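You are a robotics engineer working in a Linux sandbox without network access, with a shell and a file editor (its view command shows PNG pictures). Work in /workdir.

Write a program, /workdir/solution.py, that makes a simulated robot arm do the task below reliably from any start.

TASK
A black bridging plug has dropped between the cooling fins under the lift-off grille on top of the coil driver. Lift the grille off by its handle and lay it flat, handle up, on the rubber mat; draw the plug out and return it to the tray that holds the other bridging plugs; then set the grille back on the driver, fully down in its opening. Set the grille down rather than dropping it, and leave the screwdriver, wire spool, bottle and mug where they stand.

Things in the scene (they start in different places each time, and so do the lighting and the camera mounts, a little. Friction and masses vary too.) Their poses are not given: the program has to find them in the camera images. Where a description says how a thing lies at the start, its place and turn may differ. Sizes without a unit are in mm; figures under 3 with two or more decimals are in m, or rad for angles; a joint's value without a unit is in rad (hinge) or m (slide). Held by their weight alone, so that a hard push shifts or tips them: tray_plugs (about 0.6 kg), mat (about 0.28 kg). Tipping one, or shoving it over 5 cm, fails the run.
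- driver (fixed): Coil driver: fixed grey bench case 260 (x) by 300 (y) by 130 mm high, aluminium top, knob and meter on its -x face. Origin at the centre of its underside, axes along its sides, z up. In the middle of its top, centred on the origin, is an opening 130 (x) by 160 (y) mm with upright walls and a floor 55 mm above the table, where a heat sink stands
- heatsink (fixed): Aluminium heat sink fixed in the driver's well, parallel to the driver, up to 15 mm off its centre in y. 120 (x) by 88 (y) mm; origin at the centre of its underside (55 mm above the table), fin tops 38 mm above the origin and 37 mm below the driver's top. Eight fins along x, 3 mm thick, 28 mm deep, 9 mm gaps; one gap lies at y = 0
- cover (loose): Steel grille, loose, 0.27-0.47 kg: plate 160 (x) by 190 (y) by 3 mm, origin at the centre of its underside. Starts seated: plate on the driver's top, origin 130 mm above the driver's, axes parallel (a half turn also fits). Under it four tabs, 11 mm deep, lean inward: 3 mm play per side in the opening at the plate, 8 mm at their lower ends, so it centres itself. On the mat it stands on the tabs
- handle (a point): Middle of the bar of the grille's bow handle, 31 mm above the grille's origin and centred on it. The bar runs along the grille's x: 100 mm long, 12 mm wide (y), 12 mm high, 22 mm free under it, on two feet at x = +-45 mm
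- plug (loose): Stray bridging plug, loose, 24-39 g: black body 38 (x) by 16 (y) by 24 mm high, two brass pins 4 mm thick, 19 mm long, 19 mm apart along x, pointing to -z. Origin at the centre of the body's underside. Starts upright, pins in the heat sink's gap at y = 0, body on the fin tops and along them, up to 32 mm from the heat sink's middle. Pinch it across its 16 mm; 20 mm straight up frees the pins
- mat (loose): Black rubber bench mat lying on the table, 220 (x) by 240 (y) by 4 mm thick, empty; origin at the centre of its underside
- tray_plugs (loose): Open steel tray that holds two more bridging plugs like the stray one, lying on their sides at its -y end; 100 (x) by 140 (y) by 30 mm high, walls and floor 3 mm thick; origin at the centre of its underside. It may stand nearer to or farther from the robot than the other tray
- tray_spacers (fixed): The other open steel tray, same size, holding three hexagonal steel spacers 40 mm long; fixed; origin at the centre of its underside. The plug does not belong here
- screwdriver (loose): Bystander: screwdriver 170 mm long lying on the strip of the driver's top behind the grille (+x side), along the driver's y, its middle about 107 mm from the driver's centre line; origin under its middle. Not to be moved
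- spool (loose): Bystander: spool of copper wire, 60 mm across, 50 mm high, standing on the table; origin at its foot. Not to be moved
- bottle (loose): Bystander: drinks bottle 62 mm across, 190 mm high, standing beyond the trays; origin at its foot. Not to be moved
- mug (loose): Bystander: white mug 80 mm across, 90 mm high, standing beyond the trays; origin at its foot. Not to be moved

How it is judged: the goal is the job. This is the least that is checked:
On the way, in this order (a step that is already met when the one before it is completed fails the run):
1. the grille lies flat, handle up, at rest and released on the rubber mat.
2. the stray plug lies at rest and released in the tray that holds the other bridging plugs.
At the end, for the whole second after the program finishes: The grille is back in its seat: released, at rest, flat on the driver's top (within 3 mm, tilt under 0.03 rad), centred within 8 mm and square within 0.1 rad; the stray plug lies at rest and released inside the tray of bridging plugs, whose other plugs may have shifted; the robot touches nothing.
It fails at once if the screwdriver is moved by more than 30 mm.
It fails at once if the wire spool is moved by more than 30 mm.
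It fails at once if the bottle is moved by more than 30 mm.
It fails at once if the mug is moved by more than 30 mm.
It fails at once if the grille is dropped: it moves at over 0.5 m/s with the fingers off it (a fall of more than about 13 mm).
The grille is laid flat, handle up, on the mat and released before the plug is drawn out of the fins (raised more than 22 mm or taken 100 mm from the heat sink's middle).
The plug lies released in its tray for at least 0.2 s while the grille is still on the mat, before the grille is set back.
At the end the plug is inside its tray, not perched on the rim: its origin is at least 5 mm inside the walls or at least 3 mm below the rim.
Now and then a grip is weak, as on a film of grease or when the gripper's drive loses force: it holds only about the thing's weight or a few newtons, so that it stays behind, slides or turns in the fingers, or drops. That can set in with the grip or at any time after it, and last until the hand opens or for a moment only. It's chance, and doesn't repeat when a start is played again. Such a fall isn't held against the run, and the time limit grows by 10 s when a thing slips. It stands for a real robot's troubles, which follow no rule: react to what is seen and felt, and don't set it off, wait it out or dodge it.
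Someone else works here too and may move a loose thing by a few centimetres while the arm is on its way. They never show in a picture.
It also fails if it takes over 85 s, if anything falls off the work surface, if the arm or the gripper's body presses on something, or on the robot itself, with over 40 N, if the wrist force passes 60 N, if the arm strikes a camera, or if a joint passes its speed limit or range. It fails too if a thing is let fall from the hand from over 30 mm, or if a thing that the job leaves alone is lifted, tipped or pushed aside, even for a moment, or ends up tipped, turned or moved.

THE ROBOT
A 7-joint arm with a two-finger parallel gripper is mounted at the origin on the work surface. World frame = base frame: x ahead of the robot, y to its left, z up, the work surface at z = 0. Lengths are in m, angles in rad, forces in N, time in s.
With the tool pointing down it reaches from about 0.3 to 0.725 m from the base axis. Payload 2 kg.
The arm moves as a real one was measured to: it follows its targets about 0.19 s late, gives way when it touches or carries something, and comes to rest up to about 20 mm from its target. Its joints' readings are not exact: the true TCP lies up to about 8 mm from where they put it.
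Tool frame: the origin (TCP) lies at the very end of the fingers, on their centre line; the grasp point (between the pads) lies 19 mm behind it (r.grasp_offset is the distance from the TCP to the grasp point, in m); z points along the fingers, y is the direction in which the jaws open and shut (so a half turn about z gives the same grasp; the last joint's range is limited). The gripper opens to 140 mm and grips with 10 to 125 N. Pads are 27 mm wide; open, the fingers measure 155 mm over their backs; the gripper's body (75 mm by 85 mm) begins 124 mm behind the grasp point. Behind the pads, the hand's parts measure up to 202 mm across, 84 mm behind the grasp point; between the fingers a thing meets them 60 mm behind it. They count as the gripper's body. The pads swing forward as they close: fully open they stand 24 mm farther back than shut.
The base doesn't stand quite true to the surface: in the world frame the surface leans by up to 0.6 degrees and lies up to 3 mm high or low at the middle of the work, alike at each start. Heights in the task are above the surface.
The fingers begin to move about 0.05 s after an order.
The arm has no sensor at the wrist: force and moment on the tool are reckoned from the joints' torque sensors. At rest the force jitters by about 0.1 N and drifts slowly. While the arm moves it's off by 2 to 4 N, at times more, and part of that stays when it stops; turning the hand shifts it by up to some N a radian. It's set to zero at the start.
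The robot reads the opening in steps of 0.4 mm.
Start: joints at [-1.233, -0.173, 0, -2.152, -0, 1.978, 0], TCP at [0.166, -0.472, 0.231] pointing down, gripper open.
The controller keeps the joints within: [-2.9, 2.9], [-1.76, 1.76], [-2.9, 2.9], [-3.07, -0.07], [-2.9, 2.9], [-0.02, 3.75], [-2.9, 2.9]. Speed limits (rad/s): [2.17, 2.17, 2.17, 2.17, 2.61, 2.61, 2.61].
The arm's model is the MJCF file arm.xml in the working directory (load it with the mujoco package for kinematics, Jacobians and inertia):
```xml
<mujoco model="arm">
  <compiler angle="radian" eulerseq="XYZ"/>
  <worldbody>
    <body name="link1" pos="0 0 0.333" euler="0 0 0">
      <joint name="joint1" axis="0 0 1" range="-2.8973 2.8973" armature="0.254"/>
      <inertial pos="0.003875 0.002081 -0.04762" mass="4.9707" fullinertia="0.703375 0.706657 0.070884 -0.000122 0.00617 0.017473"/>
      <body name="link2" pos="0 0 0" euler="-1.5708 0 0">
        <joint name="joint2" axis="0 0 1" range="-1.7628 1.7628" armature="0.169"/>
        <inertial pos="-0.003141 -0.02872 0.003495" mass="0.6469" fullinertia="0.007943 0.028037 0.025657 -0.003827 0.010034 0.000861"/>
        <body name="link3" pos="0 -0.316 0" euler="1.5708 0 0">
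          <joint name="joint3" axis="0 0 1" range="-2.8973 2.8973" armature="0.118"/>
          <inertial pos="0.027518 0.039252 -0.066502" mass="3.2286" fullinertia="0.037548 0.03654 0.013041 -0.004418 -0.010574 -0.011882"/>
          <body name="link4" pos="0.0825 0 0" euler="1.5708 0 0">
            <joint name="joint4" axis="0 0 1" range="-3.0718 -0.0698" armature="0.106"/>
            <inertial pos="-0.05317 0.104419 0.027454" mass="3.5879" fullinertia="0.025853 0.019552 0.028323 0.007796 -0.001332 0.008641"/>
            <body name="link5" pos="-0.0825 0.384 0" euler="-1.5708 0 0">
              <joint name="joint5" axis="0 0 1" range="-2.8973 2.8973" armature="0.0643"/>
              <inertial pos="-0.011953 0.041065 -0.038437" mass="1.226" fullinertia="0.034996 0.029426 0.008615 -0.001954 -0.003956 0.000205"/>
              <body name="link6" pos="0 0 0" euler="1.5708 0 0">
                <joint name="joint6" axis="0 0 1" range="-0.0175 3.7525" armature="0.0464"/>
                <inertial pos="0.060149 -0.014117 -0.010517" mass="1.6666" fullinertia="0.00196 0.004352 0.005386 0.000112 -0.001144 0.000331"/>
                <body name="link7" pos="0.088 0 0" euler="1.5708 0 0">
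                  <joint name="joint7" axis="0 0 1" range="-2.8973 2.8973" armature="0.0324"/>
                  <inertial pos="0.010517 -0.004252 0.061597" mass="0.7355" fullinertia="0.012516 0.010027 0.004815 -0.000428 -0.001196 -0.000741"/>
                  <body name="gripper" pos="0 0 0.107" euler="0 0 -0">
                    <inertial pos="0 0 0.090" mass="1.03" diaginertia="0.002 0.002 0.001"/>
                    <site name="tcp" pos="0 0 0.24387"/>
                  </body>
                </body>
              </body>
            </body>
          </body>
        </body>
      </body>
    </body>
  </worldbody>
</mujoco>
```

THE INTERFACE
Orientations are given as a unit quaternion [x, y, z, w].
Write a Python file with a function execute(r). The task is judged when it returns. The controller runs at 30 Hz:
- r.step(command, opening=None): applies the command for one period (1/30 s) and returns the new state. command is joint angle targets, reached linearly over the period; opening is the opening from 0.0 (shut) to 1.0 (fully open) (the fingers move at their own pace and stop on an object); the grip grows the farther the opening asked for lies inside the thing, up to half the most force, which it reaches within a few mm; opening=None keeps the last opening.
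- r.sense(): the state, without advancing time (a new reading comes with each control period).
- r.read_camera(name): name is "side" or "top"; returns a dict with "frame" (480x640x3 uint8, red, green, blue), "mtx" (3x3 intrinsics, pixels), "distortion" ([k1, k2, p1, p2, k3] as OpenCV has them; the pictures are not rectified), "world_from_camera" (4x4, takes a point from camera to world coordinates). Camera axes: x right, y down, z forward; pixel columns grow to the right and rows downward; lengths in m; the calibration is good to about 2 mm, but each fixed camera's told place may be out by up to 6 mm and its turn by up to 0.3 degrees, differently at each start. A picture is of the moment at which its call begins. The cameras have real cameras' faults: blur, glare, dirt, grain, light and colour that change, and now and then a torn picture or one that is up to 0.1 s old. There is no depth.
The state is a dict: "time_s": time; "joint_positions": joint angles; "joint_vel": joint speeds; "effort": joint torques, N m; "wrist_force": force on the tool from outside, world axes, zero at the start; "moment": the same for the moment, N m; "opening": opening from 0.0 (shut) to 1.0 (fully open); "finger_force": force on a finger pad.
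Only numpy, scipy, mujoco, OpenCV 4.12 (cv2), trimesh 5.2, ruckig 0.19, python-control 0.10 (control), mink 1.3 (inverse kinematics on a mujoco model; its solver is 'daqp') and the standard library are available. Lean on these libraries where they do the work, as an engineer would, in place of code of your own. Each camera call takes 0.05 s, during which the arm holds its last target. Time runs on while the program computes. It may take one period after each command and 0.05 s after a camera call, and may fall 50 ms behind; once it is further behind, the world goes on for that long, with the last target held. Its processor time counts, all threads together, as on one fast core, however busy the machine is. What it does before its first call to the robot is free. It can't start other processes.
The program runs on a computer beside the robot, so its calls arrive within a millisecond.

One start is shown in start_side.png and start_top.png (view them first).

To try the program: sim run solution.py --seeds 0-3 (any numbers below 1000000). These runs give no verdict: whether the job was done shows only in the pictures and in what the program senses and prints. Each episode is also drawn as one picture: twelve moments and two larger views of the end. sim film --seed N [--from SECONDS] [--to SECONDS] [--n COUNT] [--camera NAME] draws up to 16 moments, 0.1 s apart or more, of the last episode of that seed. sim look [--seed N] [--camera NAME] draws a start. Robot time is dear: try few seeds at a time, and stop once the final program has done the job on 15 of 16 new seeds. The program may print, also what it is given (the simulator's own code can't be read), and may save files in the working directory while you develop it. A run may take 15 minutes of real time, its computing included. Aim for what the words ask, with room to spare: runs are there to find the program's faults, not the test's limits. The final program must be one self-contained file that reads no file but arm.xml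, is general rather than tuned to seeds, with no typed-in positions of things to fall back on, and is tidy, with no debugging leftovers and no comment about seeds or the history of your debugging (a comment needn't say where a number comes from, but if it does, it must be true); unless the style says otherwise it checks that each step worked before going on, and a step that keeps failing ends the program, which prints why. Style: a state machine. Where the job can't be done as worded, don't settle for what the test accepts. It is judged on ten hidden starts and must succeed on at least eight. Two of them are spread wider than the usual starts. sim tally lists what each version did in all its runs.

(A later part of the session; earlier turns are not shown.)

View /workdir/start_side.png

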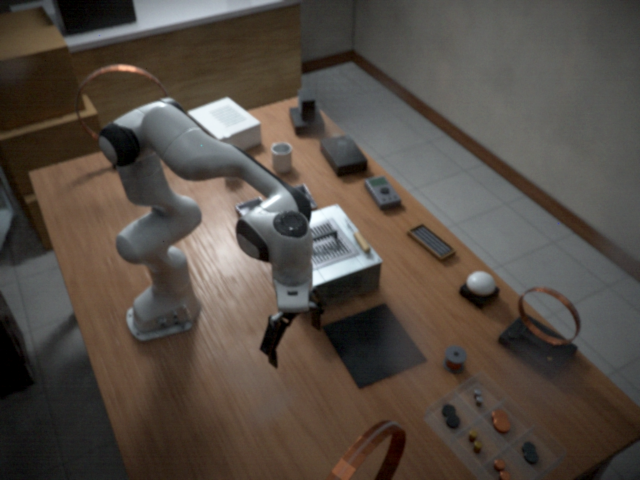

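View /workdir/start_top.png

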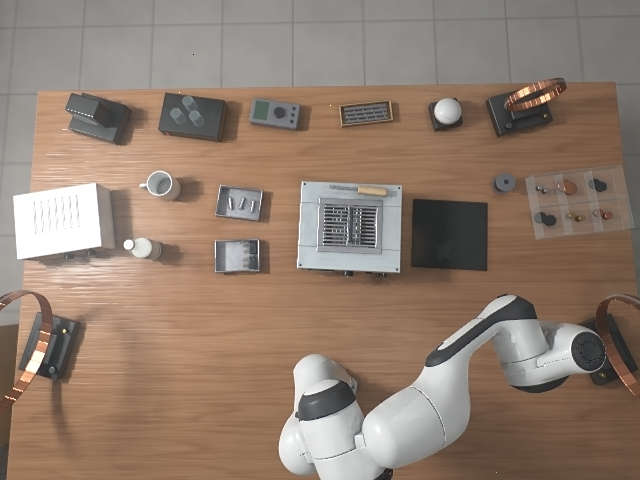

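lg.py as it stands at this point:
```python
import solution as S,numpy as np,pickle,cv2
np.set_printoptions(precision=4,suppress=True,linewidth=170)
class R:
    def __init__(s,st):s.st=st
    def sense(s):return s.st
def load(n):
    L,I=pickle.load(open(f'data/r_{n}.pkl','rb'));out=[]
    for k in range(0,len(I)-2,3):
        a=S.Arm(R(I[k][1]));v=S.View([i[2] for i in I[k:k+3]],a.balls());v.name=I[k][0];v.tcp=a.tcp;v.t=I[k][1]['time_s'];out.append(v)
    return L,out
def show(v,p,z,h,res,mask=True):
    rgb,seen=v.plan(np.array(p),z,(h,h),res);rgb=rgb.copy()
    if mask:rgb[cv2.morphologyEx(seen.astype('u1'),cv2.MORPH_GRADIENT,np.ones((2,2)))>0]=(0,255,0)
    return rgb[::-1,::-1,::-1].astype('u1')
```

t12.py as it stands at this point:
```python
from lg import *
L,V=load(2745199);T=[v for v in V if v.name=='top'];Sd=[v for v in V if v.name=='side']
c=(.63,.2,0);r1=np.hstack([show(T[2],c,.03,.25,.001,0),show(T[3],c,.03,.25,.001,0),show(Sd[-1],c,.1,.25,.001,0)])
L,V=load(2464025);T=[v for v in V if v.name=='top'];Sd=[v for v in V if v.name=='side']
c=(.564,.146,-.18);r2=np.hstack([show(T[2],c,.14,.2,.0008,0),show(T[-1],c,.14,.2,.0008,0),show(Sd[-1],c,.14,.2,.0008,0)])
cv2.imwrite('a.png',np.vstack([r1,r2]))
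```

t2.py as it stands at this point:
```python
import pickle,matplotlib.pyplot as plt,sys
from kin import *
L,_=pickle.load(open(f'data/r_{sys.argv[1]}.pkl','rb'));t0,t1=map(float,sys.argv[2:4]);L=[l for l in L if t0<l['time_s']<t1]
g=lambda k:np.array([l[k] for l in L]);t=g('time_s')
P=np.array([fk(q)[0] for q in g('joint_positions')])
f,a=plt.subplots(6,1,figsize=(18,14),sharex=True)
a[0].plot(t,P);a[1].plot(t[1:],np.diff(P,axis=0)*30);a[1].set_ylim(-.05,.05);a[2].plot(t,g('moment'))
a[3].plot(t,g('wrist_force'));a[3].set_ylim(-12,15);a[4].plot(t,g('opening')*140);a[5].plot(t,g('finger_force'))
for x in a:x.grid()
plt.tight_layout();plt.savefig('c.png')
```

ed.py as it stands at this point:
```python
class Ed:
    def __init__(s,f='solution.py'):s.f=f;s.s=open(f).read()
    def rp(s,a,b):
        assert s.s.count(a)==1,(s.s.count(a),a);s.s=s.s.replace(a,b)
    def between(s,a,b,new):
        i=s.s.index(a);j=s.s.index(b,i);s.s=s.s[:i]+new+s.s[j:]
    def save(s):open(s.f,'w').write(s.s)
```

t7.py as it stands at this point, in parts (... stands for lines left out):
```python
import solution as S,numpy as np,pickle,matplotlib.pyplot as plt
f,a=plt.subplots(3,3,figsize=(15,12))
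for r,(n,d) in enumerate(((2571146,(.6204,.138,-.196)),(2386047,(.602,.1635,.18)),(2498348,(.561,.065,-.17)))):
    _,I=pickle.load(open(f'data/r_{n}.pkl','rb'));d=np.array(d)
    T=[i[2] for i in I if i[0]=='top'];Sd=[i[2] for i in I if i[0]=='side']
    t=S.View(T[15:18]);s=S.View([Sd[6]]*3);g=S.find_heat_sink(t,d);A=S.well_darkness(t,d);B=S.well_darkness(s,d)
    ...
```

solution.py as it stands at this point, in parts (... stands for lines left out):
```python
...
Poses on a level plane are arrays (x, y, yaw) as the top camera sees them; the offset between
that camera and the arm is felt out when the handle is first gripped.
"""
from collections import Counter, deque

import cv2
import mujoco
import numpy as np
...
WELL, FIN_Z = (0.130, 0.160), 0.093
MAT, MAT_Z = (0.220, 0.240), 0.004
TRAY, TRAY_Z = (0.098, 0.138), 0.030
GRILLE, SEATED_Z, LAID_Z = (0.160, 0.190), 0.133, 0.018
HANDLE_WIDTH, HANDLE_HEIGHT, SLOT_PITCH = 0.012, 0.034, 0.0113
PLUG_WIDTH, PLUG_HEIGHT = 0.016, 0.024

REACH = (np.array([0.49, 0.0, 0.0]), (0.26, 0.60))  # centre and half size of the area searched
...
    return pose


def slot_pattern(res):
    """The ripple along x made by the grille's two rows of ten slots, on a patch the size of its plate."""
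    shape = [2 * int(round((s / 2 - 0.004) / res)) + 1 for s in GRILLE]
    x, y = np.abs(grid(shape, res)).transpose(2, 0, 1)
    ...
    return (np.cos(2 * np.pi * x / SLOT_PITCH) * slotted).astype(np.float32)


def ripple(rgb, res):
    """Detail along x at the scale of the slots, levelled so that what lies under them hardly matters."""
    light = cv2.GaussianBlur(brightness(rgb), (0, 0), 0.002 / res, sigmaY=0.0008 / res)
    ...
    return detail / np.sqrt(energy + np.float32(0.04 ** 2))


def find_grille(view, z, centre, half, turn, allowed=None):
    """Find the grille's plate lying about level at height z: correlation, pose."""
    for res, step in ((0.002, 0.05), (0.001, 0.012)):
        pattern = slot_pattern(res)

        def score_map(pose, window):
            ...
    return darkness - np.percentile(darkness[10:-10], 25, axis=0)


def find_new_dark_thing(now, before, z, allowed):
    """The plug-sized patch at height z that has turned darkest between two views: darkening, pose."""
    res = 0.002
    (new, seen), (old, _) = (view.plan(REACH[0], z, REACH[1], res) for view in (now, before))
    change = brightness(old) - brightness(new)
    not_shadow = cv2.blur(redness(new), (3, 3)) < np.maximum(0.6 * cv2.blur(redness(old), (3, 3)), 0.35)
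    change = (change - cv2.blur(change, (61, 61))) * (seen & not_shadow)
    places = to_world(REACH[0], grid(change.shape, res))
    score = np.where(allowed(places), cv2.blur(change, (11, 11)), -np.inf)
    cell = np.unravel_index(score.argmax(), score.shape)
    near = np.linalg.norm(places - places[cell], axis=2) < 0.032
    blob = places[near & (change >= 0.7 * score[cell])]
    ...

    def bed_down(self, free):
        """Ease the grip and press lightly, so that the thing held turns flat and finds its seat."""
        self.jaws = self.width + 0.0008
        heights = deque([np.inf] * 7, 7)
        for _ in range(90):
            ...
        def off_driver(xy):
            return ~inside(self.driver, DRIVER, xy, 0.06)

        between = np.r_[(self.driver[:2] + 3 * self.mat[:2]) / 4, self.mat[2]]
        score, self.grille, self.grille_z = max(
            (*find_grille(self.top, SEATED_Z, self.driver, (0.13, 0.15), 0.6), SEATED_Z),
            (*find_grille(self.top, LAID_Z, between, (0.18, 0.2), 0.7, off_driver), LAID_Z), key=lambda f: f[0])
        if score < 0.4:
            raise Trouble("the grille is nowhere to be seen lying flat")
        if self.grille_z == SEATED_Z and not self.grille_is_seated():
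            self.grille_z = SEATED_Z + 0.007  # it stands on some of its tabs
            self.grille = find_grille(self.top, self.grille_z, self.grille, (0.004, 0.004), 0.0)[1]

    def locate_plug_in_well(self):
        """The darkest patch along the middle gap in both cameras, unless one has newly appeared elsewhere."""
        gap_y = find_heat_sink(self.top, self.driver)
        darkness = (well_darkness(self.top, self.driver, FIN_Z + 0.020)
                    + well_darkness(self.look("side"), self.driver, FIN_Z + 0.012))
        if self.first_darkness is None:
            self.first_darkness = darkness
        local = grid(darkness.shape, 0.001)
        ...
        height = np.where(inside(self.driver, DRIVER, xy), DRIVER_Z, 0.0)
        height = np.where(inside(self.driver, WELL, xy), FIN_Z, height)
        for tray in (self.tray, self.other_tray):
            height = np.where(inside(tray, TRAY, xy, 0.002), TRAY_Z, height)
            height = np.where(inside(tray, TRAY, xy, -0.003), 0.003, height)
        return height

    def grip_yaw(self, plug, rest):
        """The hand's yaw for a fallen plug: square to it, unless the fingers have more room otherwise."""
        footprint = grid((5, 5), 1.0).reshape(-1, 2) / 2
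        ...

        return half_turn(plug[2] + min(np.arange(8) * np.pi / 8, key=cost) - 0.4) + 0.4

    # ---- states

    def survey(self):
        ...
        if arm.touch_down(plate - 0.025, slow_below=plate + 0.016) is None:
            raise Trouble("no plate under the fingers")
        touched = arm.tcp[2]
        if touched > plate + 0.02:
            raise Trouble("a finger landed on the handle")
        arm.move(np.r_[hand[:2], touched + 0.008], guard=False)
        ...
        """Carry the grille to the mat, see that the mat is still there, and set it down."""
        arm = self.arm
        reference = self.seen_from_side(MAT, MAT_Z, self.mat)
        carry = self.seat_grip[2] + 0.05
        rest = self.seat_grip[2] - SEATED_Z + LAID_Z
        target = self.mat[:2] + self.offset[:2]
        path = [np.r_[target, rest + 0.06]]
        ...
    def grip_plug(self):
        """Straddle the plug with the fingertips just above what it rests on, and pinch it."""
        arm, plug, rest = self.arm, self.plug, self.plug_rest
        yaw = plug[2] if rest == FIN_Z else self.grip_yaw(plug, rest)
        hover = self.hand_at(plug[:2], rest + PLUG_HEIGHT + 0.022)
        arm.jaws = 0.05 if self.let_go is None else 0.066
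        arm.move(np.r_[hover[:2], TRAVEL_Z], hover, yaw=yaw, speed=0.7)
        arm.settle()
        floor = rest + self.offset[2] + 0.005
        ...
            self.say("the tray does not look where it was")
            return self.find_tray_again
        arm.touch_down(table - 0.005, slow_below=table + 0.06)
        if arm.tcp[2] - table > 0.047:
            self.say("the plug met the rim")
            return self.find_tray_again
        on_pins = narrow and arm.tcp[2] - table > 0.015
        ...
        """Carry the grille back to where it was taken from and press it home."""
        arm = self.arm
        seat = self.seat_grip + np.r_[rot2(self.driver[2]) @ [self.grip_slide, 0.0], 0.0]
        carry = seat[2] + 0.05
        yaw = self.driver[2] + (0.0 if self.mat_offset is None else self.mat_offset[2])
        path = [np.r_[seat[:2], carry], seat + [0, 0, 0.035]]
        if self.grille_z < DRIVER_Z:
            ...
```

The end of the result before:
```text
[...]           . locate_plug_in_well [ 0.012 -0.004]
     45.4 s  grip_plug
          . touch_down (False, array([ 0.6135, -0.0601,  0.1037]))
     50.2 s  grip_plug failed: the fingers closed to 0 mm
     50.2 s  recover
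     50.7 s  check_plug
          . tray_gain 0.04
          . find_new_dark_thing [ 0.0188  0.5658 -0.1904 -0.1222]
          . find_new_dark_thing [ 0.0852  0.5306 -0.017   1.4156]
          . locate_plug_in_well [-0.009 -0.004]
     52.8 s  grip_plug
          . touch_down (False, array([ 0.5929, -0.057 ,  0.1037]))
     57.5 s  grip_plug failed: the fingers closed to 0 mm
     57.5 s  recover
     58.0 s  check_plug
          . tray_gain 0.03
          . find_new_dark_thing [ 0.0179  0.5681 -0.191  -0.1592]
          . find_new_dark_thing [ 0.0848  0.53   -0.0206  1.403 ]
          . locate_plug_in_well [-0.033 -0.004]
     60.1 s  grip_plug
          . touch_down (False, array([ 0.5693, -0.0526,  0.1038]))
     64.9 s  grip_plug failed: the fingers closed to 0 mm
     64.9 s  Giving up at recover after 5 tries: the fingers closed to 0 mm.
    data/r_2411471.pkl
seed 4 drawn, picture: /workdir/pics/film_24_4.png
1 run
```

```bash
cd /workdir; cp data/r_2468876.pkl data/k_gutter.pkl; cp data/r_2763268.pkl data/k_lean.pkl; cp data/r_2411471.pkl data/k_table.pkl; cat > t12.py <<'E'
from lg import *
L,V=load(2468876);T=[v for v in V if v.name=='top'];Sd=[v for v in V if v.name=='side']
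c=(.565,.02,-.18);r1=np.hstack([show(T[4],c,.1,.125,.0005,0),show(T[-1],c,.1,.125,.0005,0),show(Sd[-1],c,.1,.125,.0005,0)])
L,V=load(2763268);T=[v for v in V if v.name=='top'];Sd=[v for v in V if v.name=='side']
c=(.58,-.05,0);r2=np.hstack([show(T[2],c,.1,.25,.001,0),show(T[-1],c,.1,.25,.001,0),show(Sd[-1],c,.1,.25,.001,0)])
L,V=load(2411471);T=[v for v in V if v.name=='top'];Sd=[v for v in V if v.name=='side']
c=(.6,.25,0);r3=np.hstack([show(T[3],c,.02,.25,.001,0),show(T[-1],c,.02,.25,.001,0),show(Sd[-1],c,.02,.25,.001,0)])
cv2.imwrite('a.png',np.vstack([r1,r2,r3]))
E
python t12.py; python t2.py 2763268 19 24
```

View /workdir/a.png

View /workdir/c.png

View /workdir/pics/film_23_10.png

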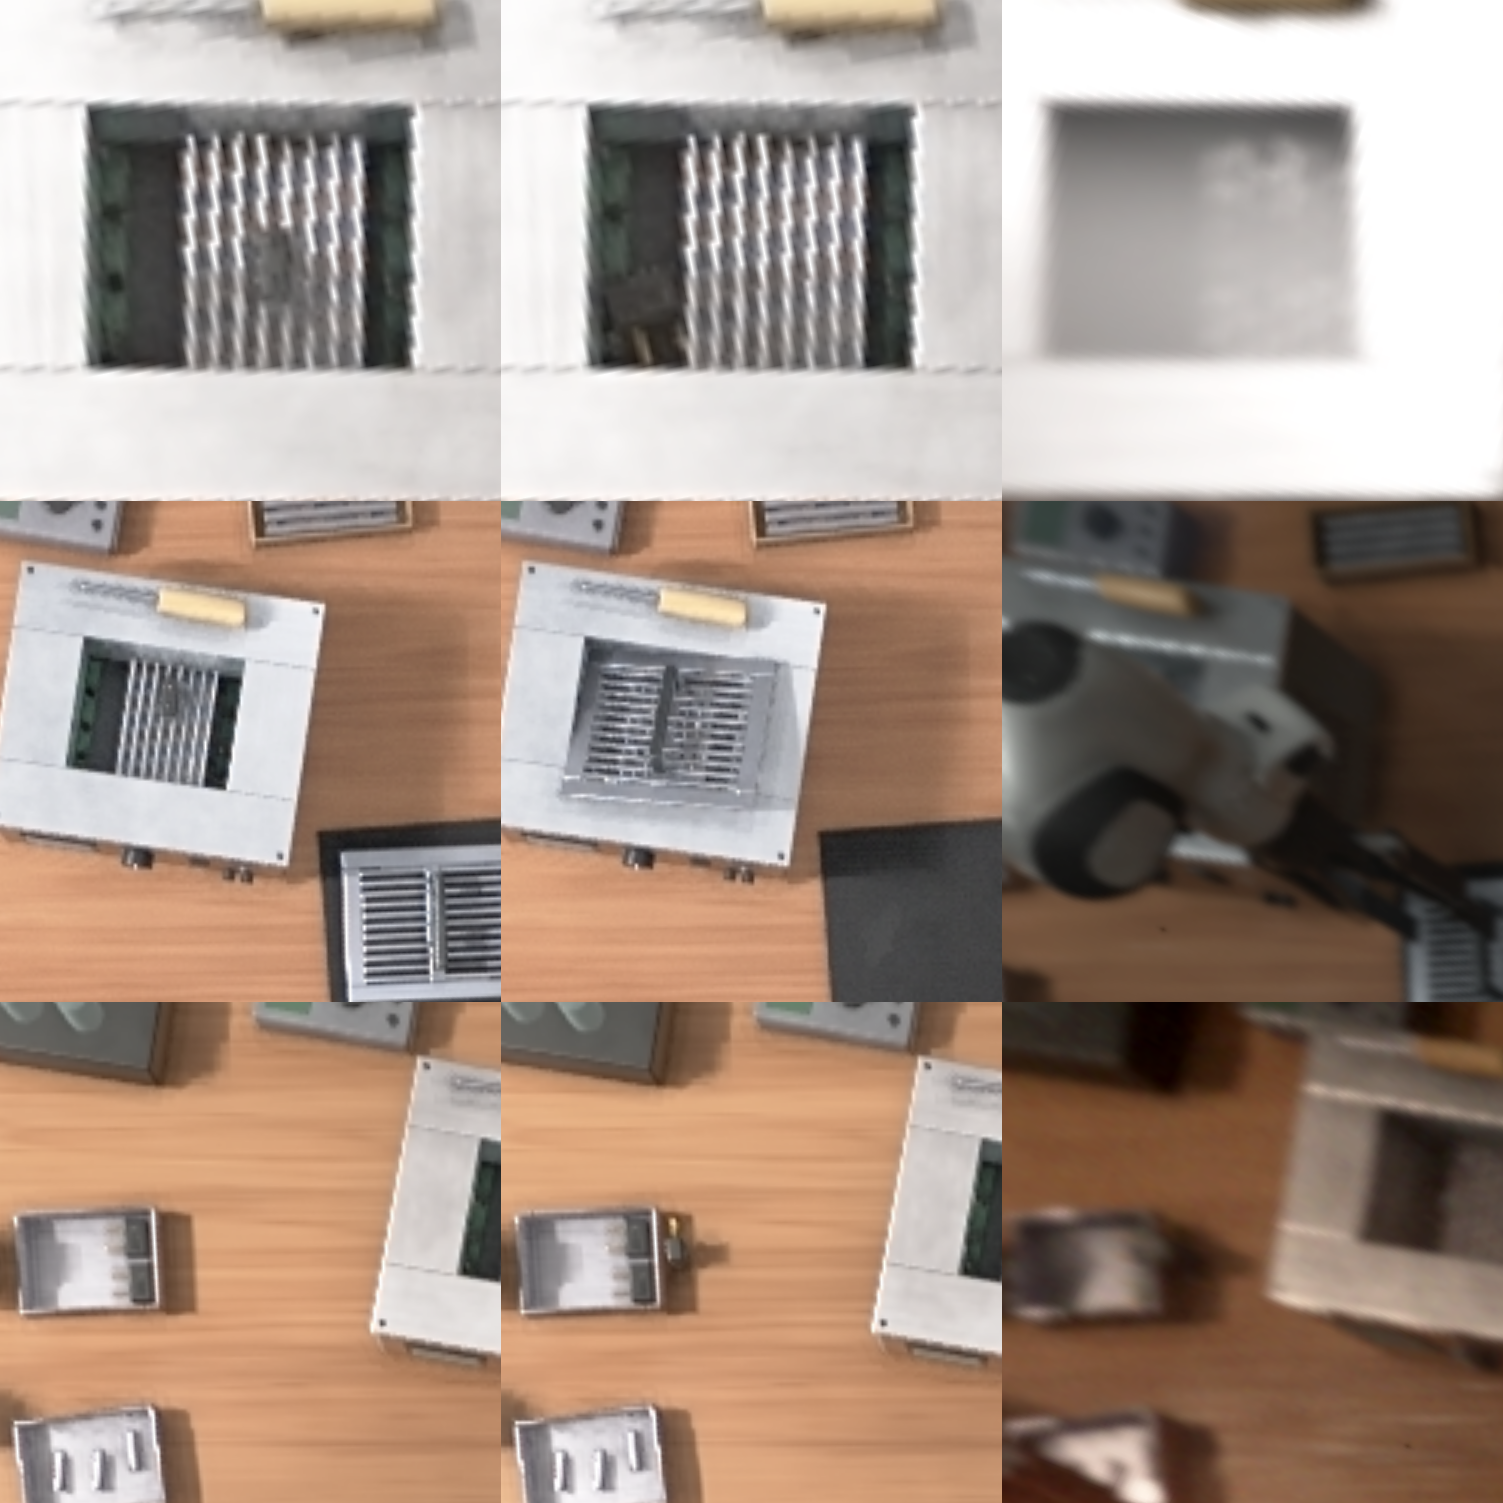

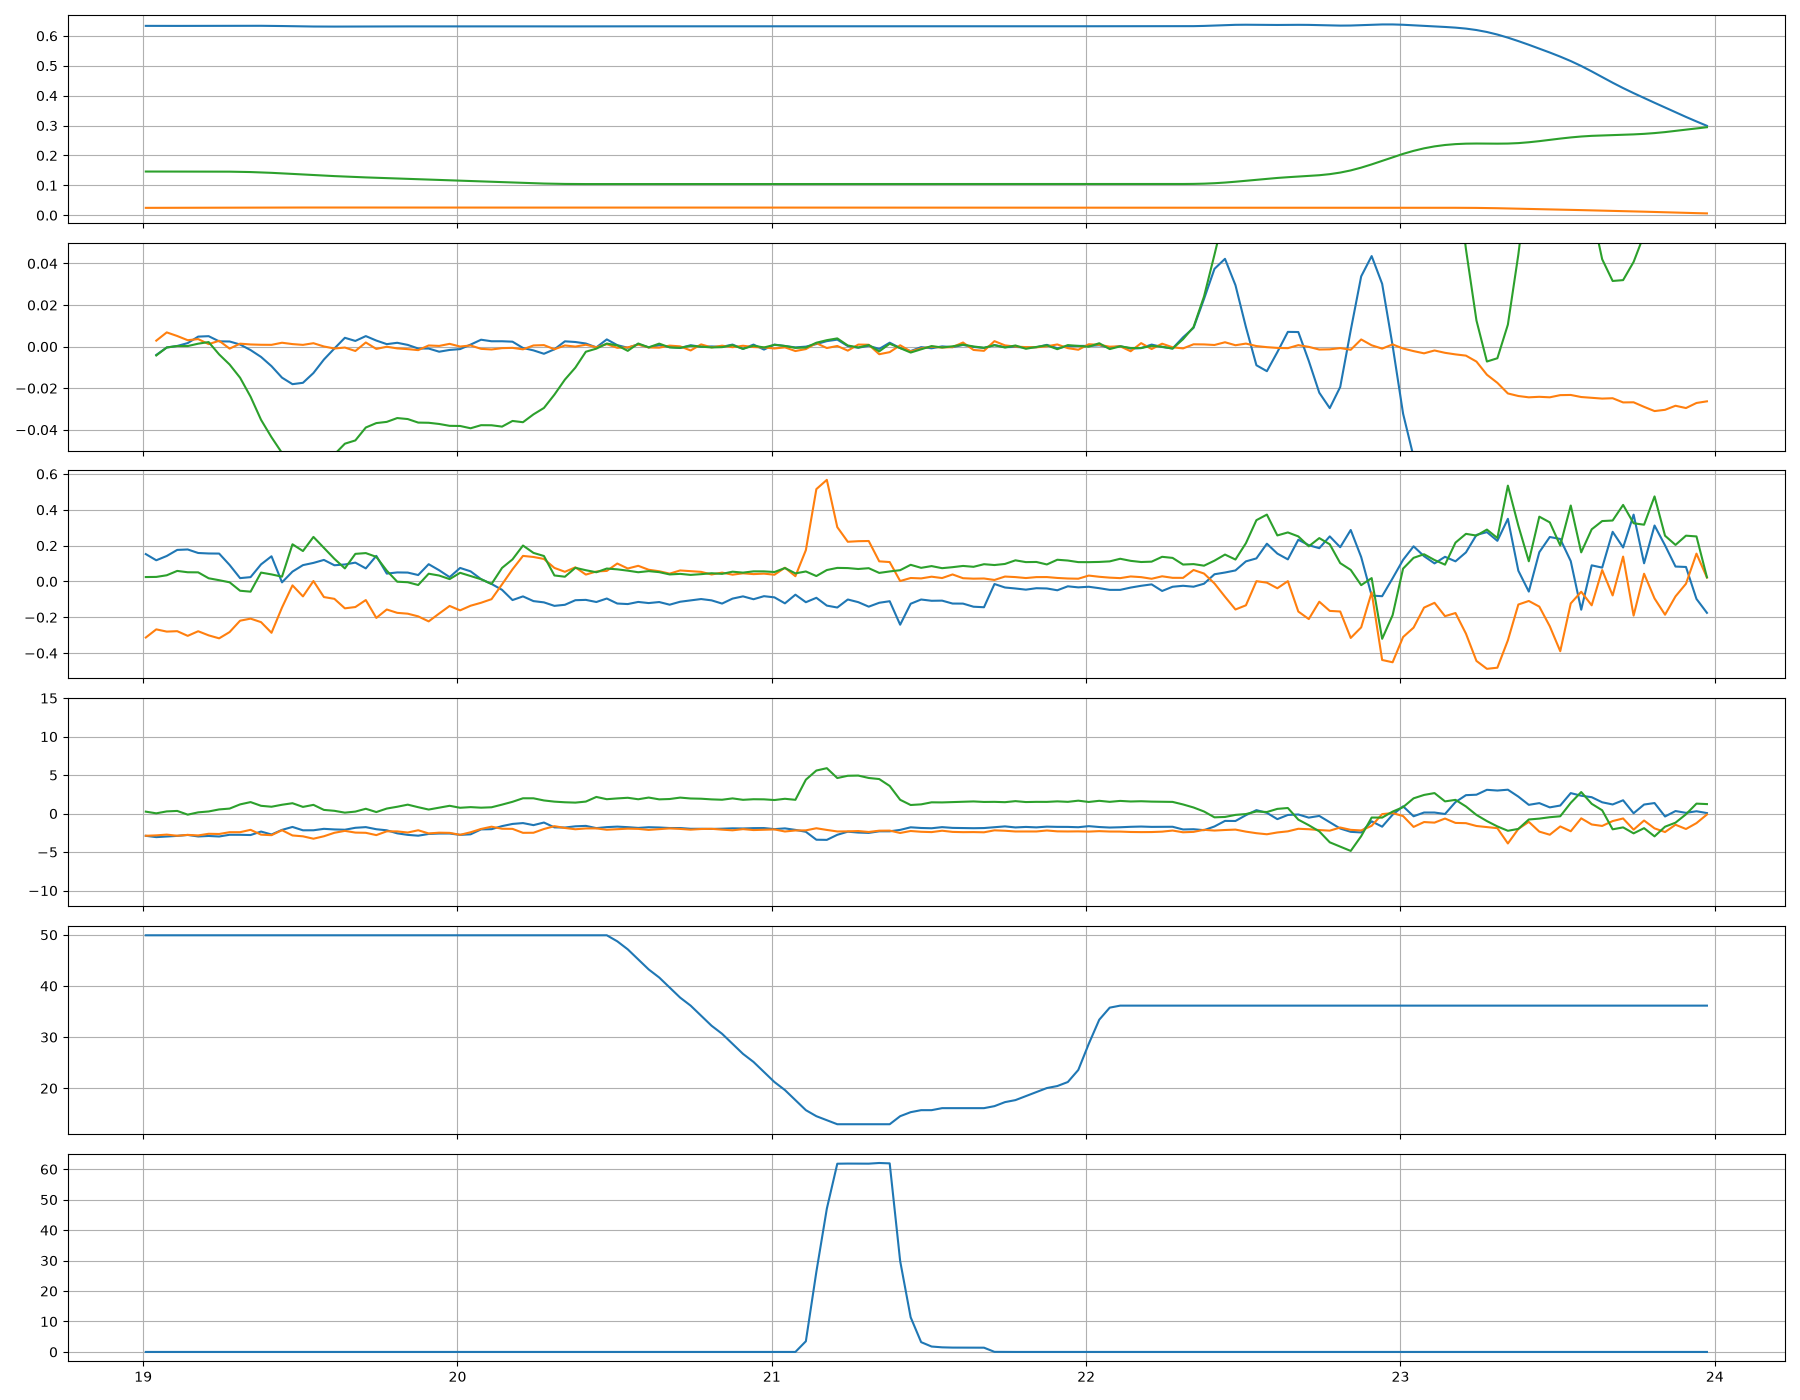

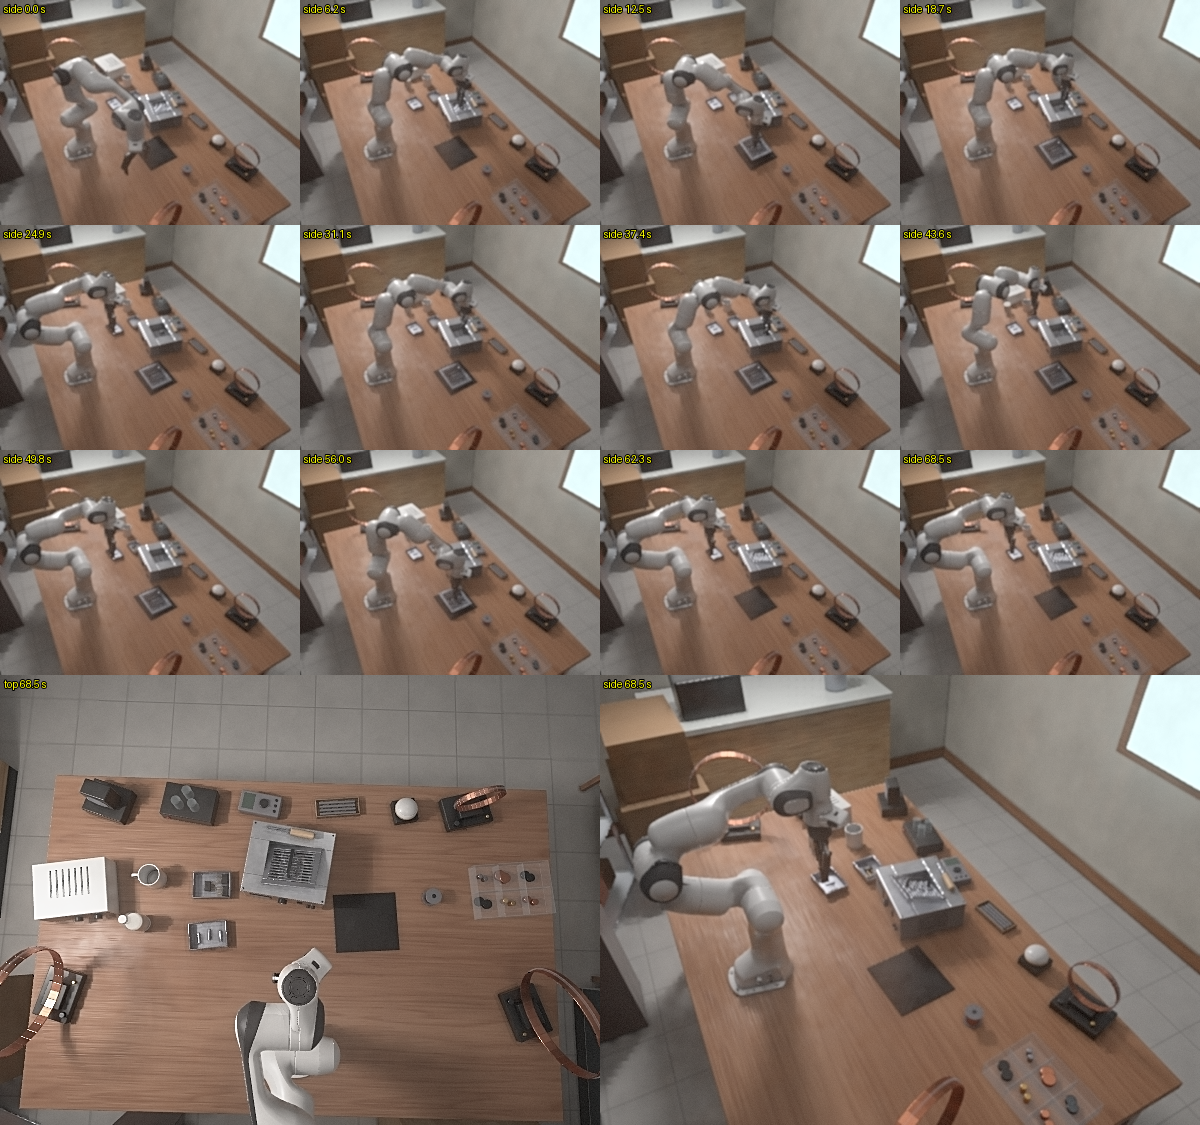

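```bash
cd /workdir; python - <<'E'
from ed import Ed
e=Ed()
e.between("def slot_pattern","def ripple",'''def slot_pattern(res, pitch):
    """The ripple along x made by the grille's two rows of ten slots, on a patch the size of its plate."""
    shape = [2 * int(round((s / 2 - 0.004) / res)) + 1 for s in GRILLE]
    x, y = np.abs(grid(shape, res)).transpose(2, 0, 1)
    slotted = (x < 5 * pitch) & (y > 0.010) & (y < 0.076)
    return (np.cos(2 * np.pi * x / pitch) * slotted).astype(np.float32)


''')
e.rp("def find_grille(view, z, centre, half, turn, allowed=None):","def find_grille(view, z, centre, half, turn, allowed=None, pitch=SLOT_PITCH):")
e.rp("slot_pattern(res)\n","slot_pattern(res, pitch)\n")
e.between("        between = np.r_[","    def locate_plug_in_well",'''        between = np.r_[(self.driver[:2] + 3 * self.mat[:2]) / 4, self.mat[2]]
        on_driver = (self.driver, (0.13, 0.15), 0.6)
        found = [(*find_grille(self.top, SEATED_Z, *on_driver), SEATED_Z),
                 (*find_grille(self.top, LAID_Z, between, (0.18, 0.2), 0.7, off_driver), LAID_Z)]
        if max(f[0] for f in found) < 0.55:
            # With one end dipped into the well its slots look closer together or farther apart.
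            found += [(*find_grille(self.top, PERCHED_Z, *on_driver, pitch=SLOT_PITCH * scale), PERCHED_Z)
                      for scale in (0.84, 0.88, 0.92, 0.96, 1.03)]
        score, self.grille, self.grille_z = max(found, key=lambda f: f[0])
        if score < 0.38:
            raise Trouble("the grille is not to be seen lying handle up")
        if self.grille_z == SEATED_Z and not self.grille_is_seated():
            self.grille_z = PERCHED_Z
            self.grille = find_grille(self.top, PERCHED_Z, self.grille, (0.004, 0.004), 0.0)[1]

''')
e.rp("GRILLE, SEATED_Z, LAID_Z = (0.160, 0.190), 0.133, 0.018","GRILLE = (0.160, 0.190)\nSEATED_Z, PERCHED_Z, LAID_Z = 0.133, 0.142, 0.018  # its plate: in the seat, astray on the driver, on the mat")
e.rp("if touched > plate + 0.02:","if touched > plate + 0.025:")
e.rp("carry = self.seat_grip[2] + 0.05\n","carry = max(self.seat_grip[2] + 0.05, arm.pos[2])\n")
e.rp("carry = seat[2] + 0.05\n","carry = max(seat[2] + 0.05, arm.pos[2])\n")
e.rp("self.jaws = self.width + 0.0008","self.jaws = self.held_width + 0.0008")
e.between("def find_new_dark_thing","    score = np.where(allowed(places), cv2.blur",'''def find_new_dark_thing(now, before, z, allowed):
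    """The plug-sized patch at height z that has turned most black between two views: how much, pose."""
    res = 0.002
    (new, seen), (old, _) = (view.plan(REACH[0], z, REACH[1], res) for view in (now, before))
    red_new, red_old = cv2.blur(redness(new), (3, 3)), cv2.blur(redness(old), (3, 3))
    darker, greyer = (d - cv2.blur(d, (61, 61)) for d in (brightness(old) - brightness(new), red_old - red_new))
    not_shadow = red_new < np.maximum(0.6 * red_old, 0.35)
    places = to_world(REACH[0], grid(seen.shape, res))
    change = np.maximum(darker, 0.9 * greyer) * (seen & not_shadow & allowed(places))
''')
e.rp("score = np.where(allowed(places), cv2.blur(change, (11, 11)), -np.inf)","score = cv2.blur(change, (9, 9))")
e.between("    def grip_yaw","    # ---- states",'''    def roomy_grip(self, plug, rest):
        """The hand's pose for a fallen plug: square to it and centred, unless something is in the way."""
        footprint = grid((5, 9), 1.0).reshape(-1, 2) / [2, 4]

        def hand(turn, slide):
            yaw = half_turn(plug[2] + turn - 0.4) + 0.4
            return np.r_[plug[:2] + rot2(yaw) @ [slide, 0.0], yaw]

        def cost(choice):
            turn, slide = choice
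            fingers = self.ground(to_world(hand(*choice), footprint * [0.019, 0.044])) > rest + 0.005
            knuckles = self.ground(to_world(hand(*choice), footprint * [0.025, 0.085])) > rest + 0.08
            return (fingers.sum() + knuckles.sum() + 40 * abs(slide)
                    + 0.3 * abs(np.sin(2 * turn)) - 0.1 * abs(np.sin(turn)))

        return hand(*min(product(np.arange(12) * np.pi / 12, np.arange(-2, 3) * 0.007), key=cost))

''')
e.rp("from collections import Counter, deque\n","from collections import Counter, deque\nfrom itertools import product\n")
e.rp("""        yaw = plug[2] if rest == FIN_Z else self.grip_yaw(plug, rest)
        hover = self.hand_at(plug[:2], rest + PLUG_HEIGHT + 0.022)""","""        hand = plug if rest == FIN_Z else self.roomy_grip(plug, rest)
        hover = self.hand_at(hand[:2], rest + (0.046 if rest == FIN_Z else 0.06))""")
e.rp("arm.move(np.r_[hover[:2], TRAVEL_Z], hover, yaw=yaw, speed=0.7)","arm.move(np.r_[hover[:2], TRAVEL_Z], hover, yaw=hand[2], speed=0.7)")
e.rp("PLUG_WIDTH, PLUG_HEIGHT = 0.016, 0.024","PLUG_WIDTH = 0.016")
e.rp("""        if arm.tcp[2] - table > 0.047:
""","""        if self.tray_doubts < 3 and arm.tcp[2] - table > 0.047:
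            self.tray_doubts += 1
""")
e.rp("height = np.where(inside(tray, TRAY, xy, 0.002), TRAY_Z, height)\n            height = np.where(inside(tray, TRAY, xy, -0.003), 0.003, height)","height = np.where(inside(tray, TRAY, xy, 0.003), TRAY_Z, height)\n            height = np.where(inside(tray, TRAY, xy, -0.009), 0.003, height)")
e.save()
E
cp data/k_lean.pkl data/r_kl.pkl; cp data/k_table.pkl data/r_kt.pkl
cat > t14.py <<'E'
from lg import *
import glob,time
def job(n):
    L,I=pickle.load(open(f'data/r_{n}.pkl','rb'))
    class RR:
        i=0
        def sense(s):return I[0][1]
        def read_camera(s,c):s.i+=1;return I[s.i-1][2]
    j=S.Job(RR());j.survey();return j,[v for v in load(n)[1] if v.name=='top']
j,T=job('kl');j.top=T[-1]
for s in (.84,.88,.92,.96,1,1.03):print(s,S.find_grille(j.top,.142,j.driver,(.13,.15),.6,pitch=S.SLOT_PITCH*s))
j.locate_grille();print(S.to_local(j.driver,j.grille[:2]),j.grille_z)
j,T=job('kt');j.let_go=np.array([.6,.25])
for v in T[4:]:
    t=time.process_time();r=S.find_new_dark_thing(v,T[3],.012,j.landing_ground(0.));print(r,S.find_new_dark_thing(v,T[3],.142,j.landing_ground(.13))[0],j.roomy_grip(r[1],0.),time.process_time()-t)
print(j.tray)
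for n in ('2386047','2504285','2580170','2639228','2706648'):
    j,T=job(n);j.let_go=j.tray[:2];print([round(float(S.find_new_dark_thing(T[4],T[2],r+.012,j.landing_ground(r))[0]),2) for r in (0.,.13)])
E
python t14.py; rm data/r_k?.pkl
```

```text
0.84 (np.float32(0.33880958), array([ 0.6332,  0.028 , -0.0656]))
0.88 (np.float32(0.565148), array([ 0.5938,  0.0332, -0.0676]))
0.92 (np.float32(0.6988252), array([ 0.5938,  0.0322, -0.0676]))
0.96 (np.float32(0.43126196), array([ 0.5827,  0.032 , -0.0676]))
1 (np.float32(0.28809804), array([ 0.6406, -0.0584, -0.0916]))
1.03 (np.float32(0.24002525), array([ 0.6934, -0.0004, -0.1296]))
[-0.0152 -0.0148] 0.142
(np.float32(0.43044546), array([0.6039, 0.3284, 0.4675])) 0.034883372 [0.6067 0.3147 1.7765] 0.06974661699999984
(np.float32(0.4267568), array([0.6037, 0.3284, 0.4243])) 0.024009056 [0.6059 0.3146 1.7333] 0.06915338700000007
(np.float32(0.42166498), array([0.6035, 0.3284, 0.4436])) 0.061328847 [0.606  0.3147 1.7526] 0.06963874699999995
(np.float32(0.42482713), array([0.6035, 0.3284, 0.4134])) 0.0594568 [0.6057 0.3145 1.7224] 0.0661712949999993
[0.5897 0.4111 0.0568]
[0.01, 0.02]
[0.01, 0.0]
[0.03, 0.02]
[0.01, 0.01]
[0.06, 0.06]
```

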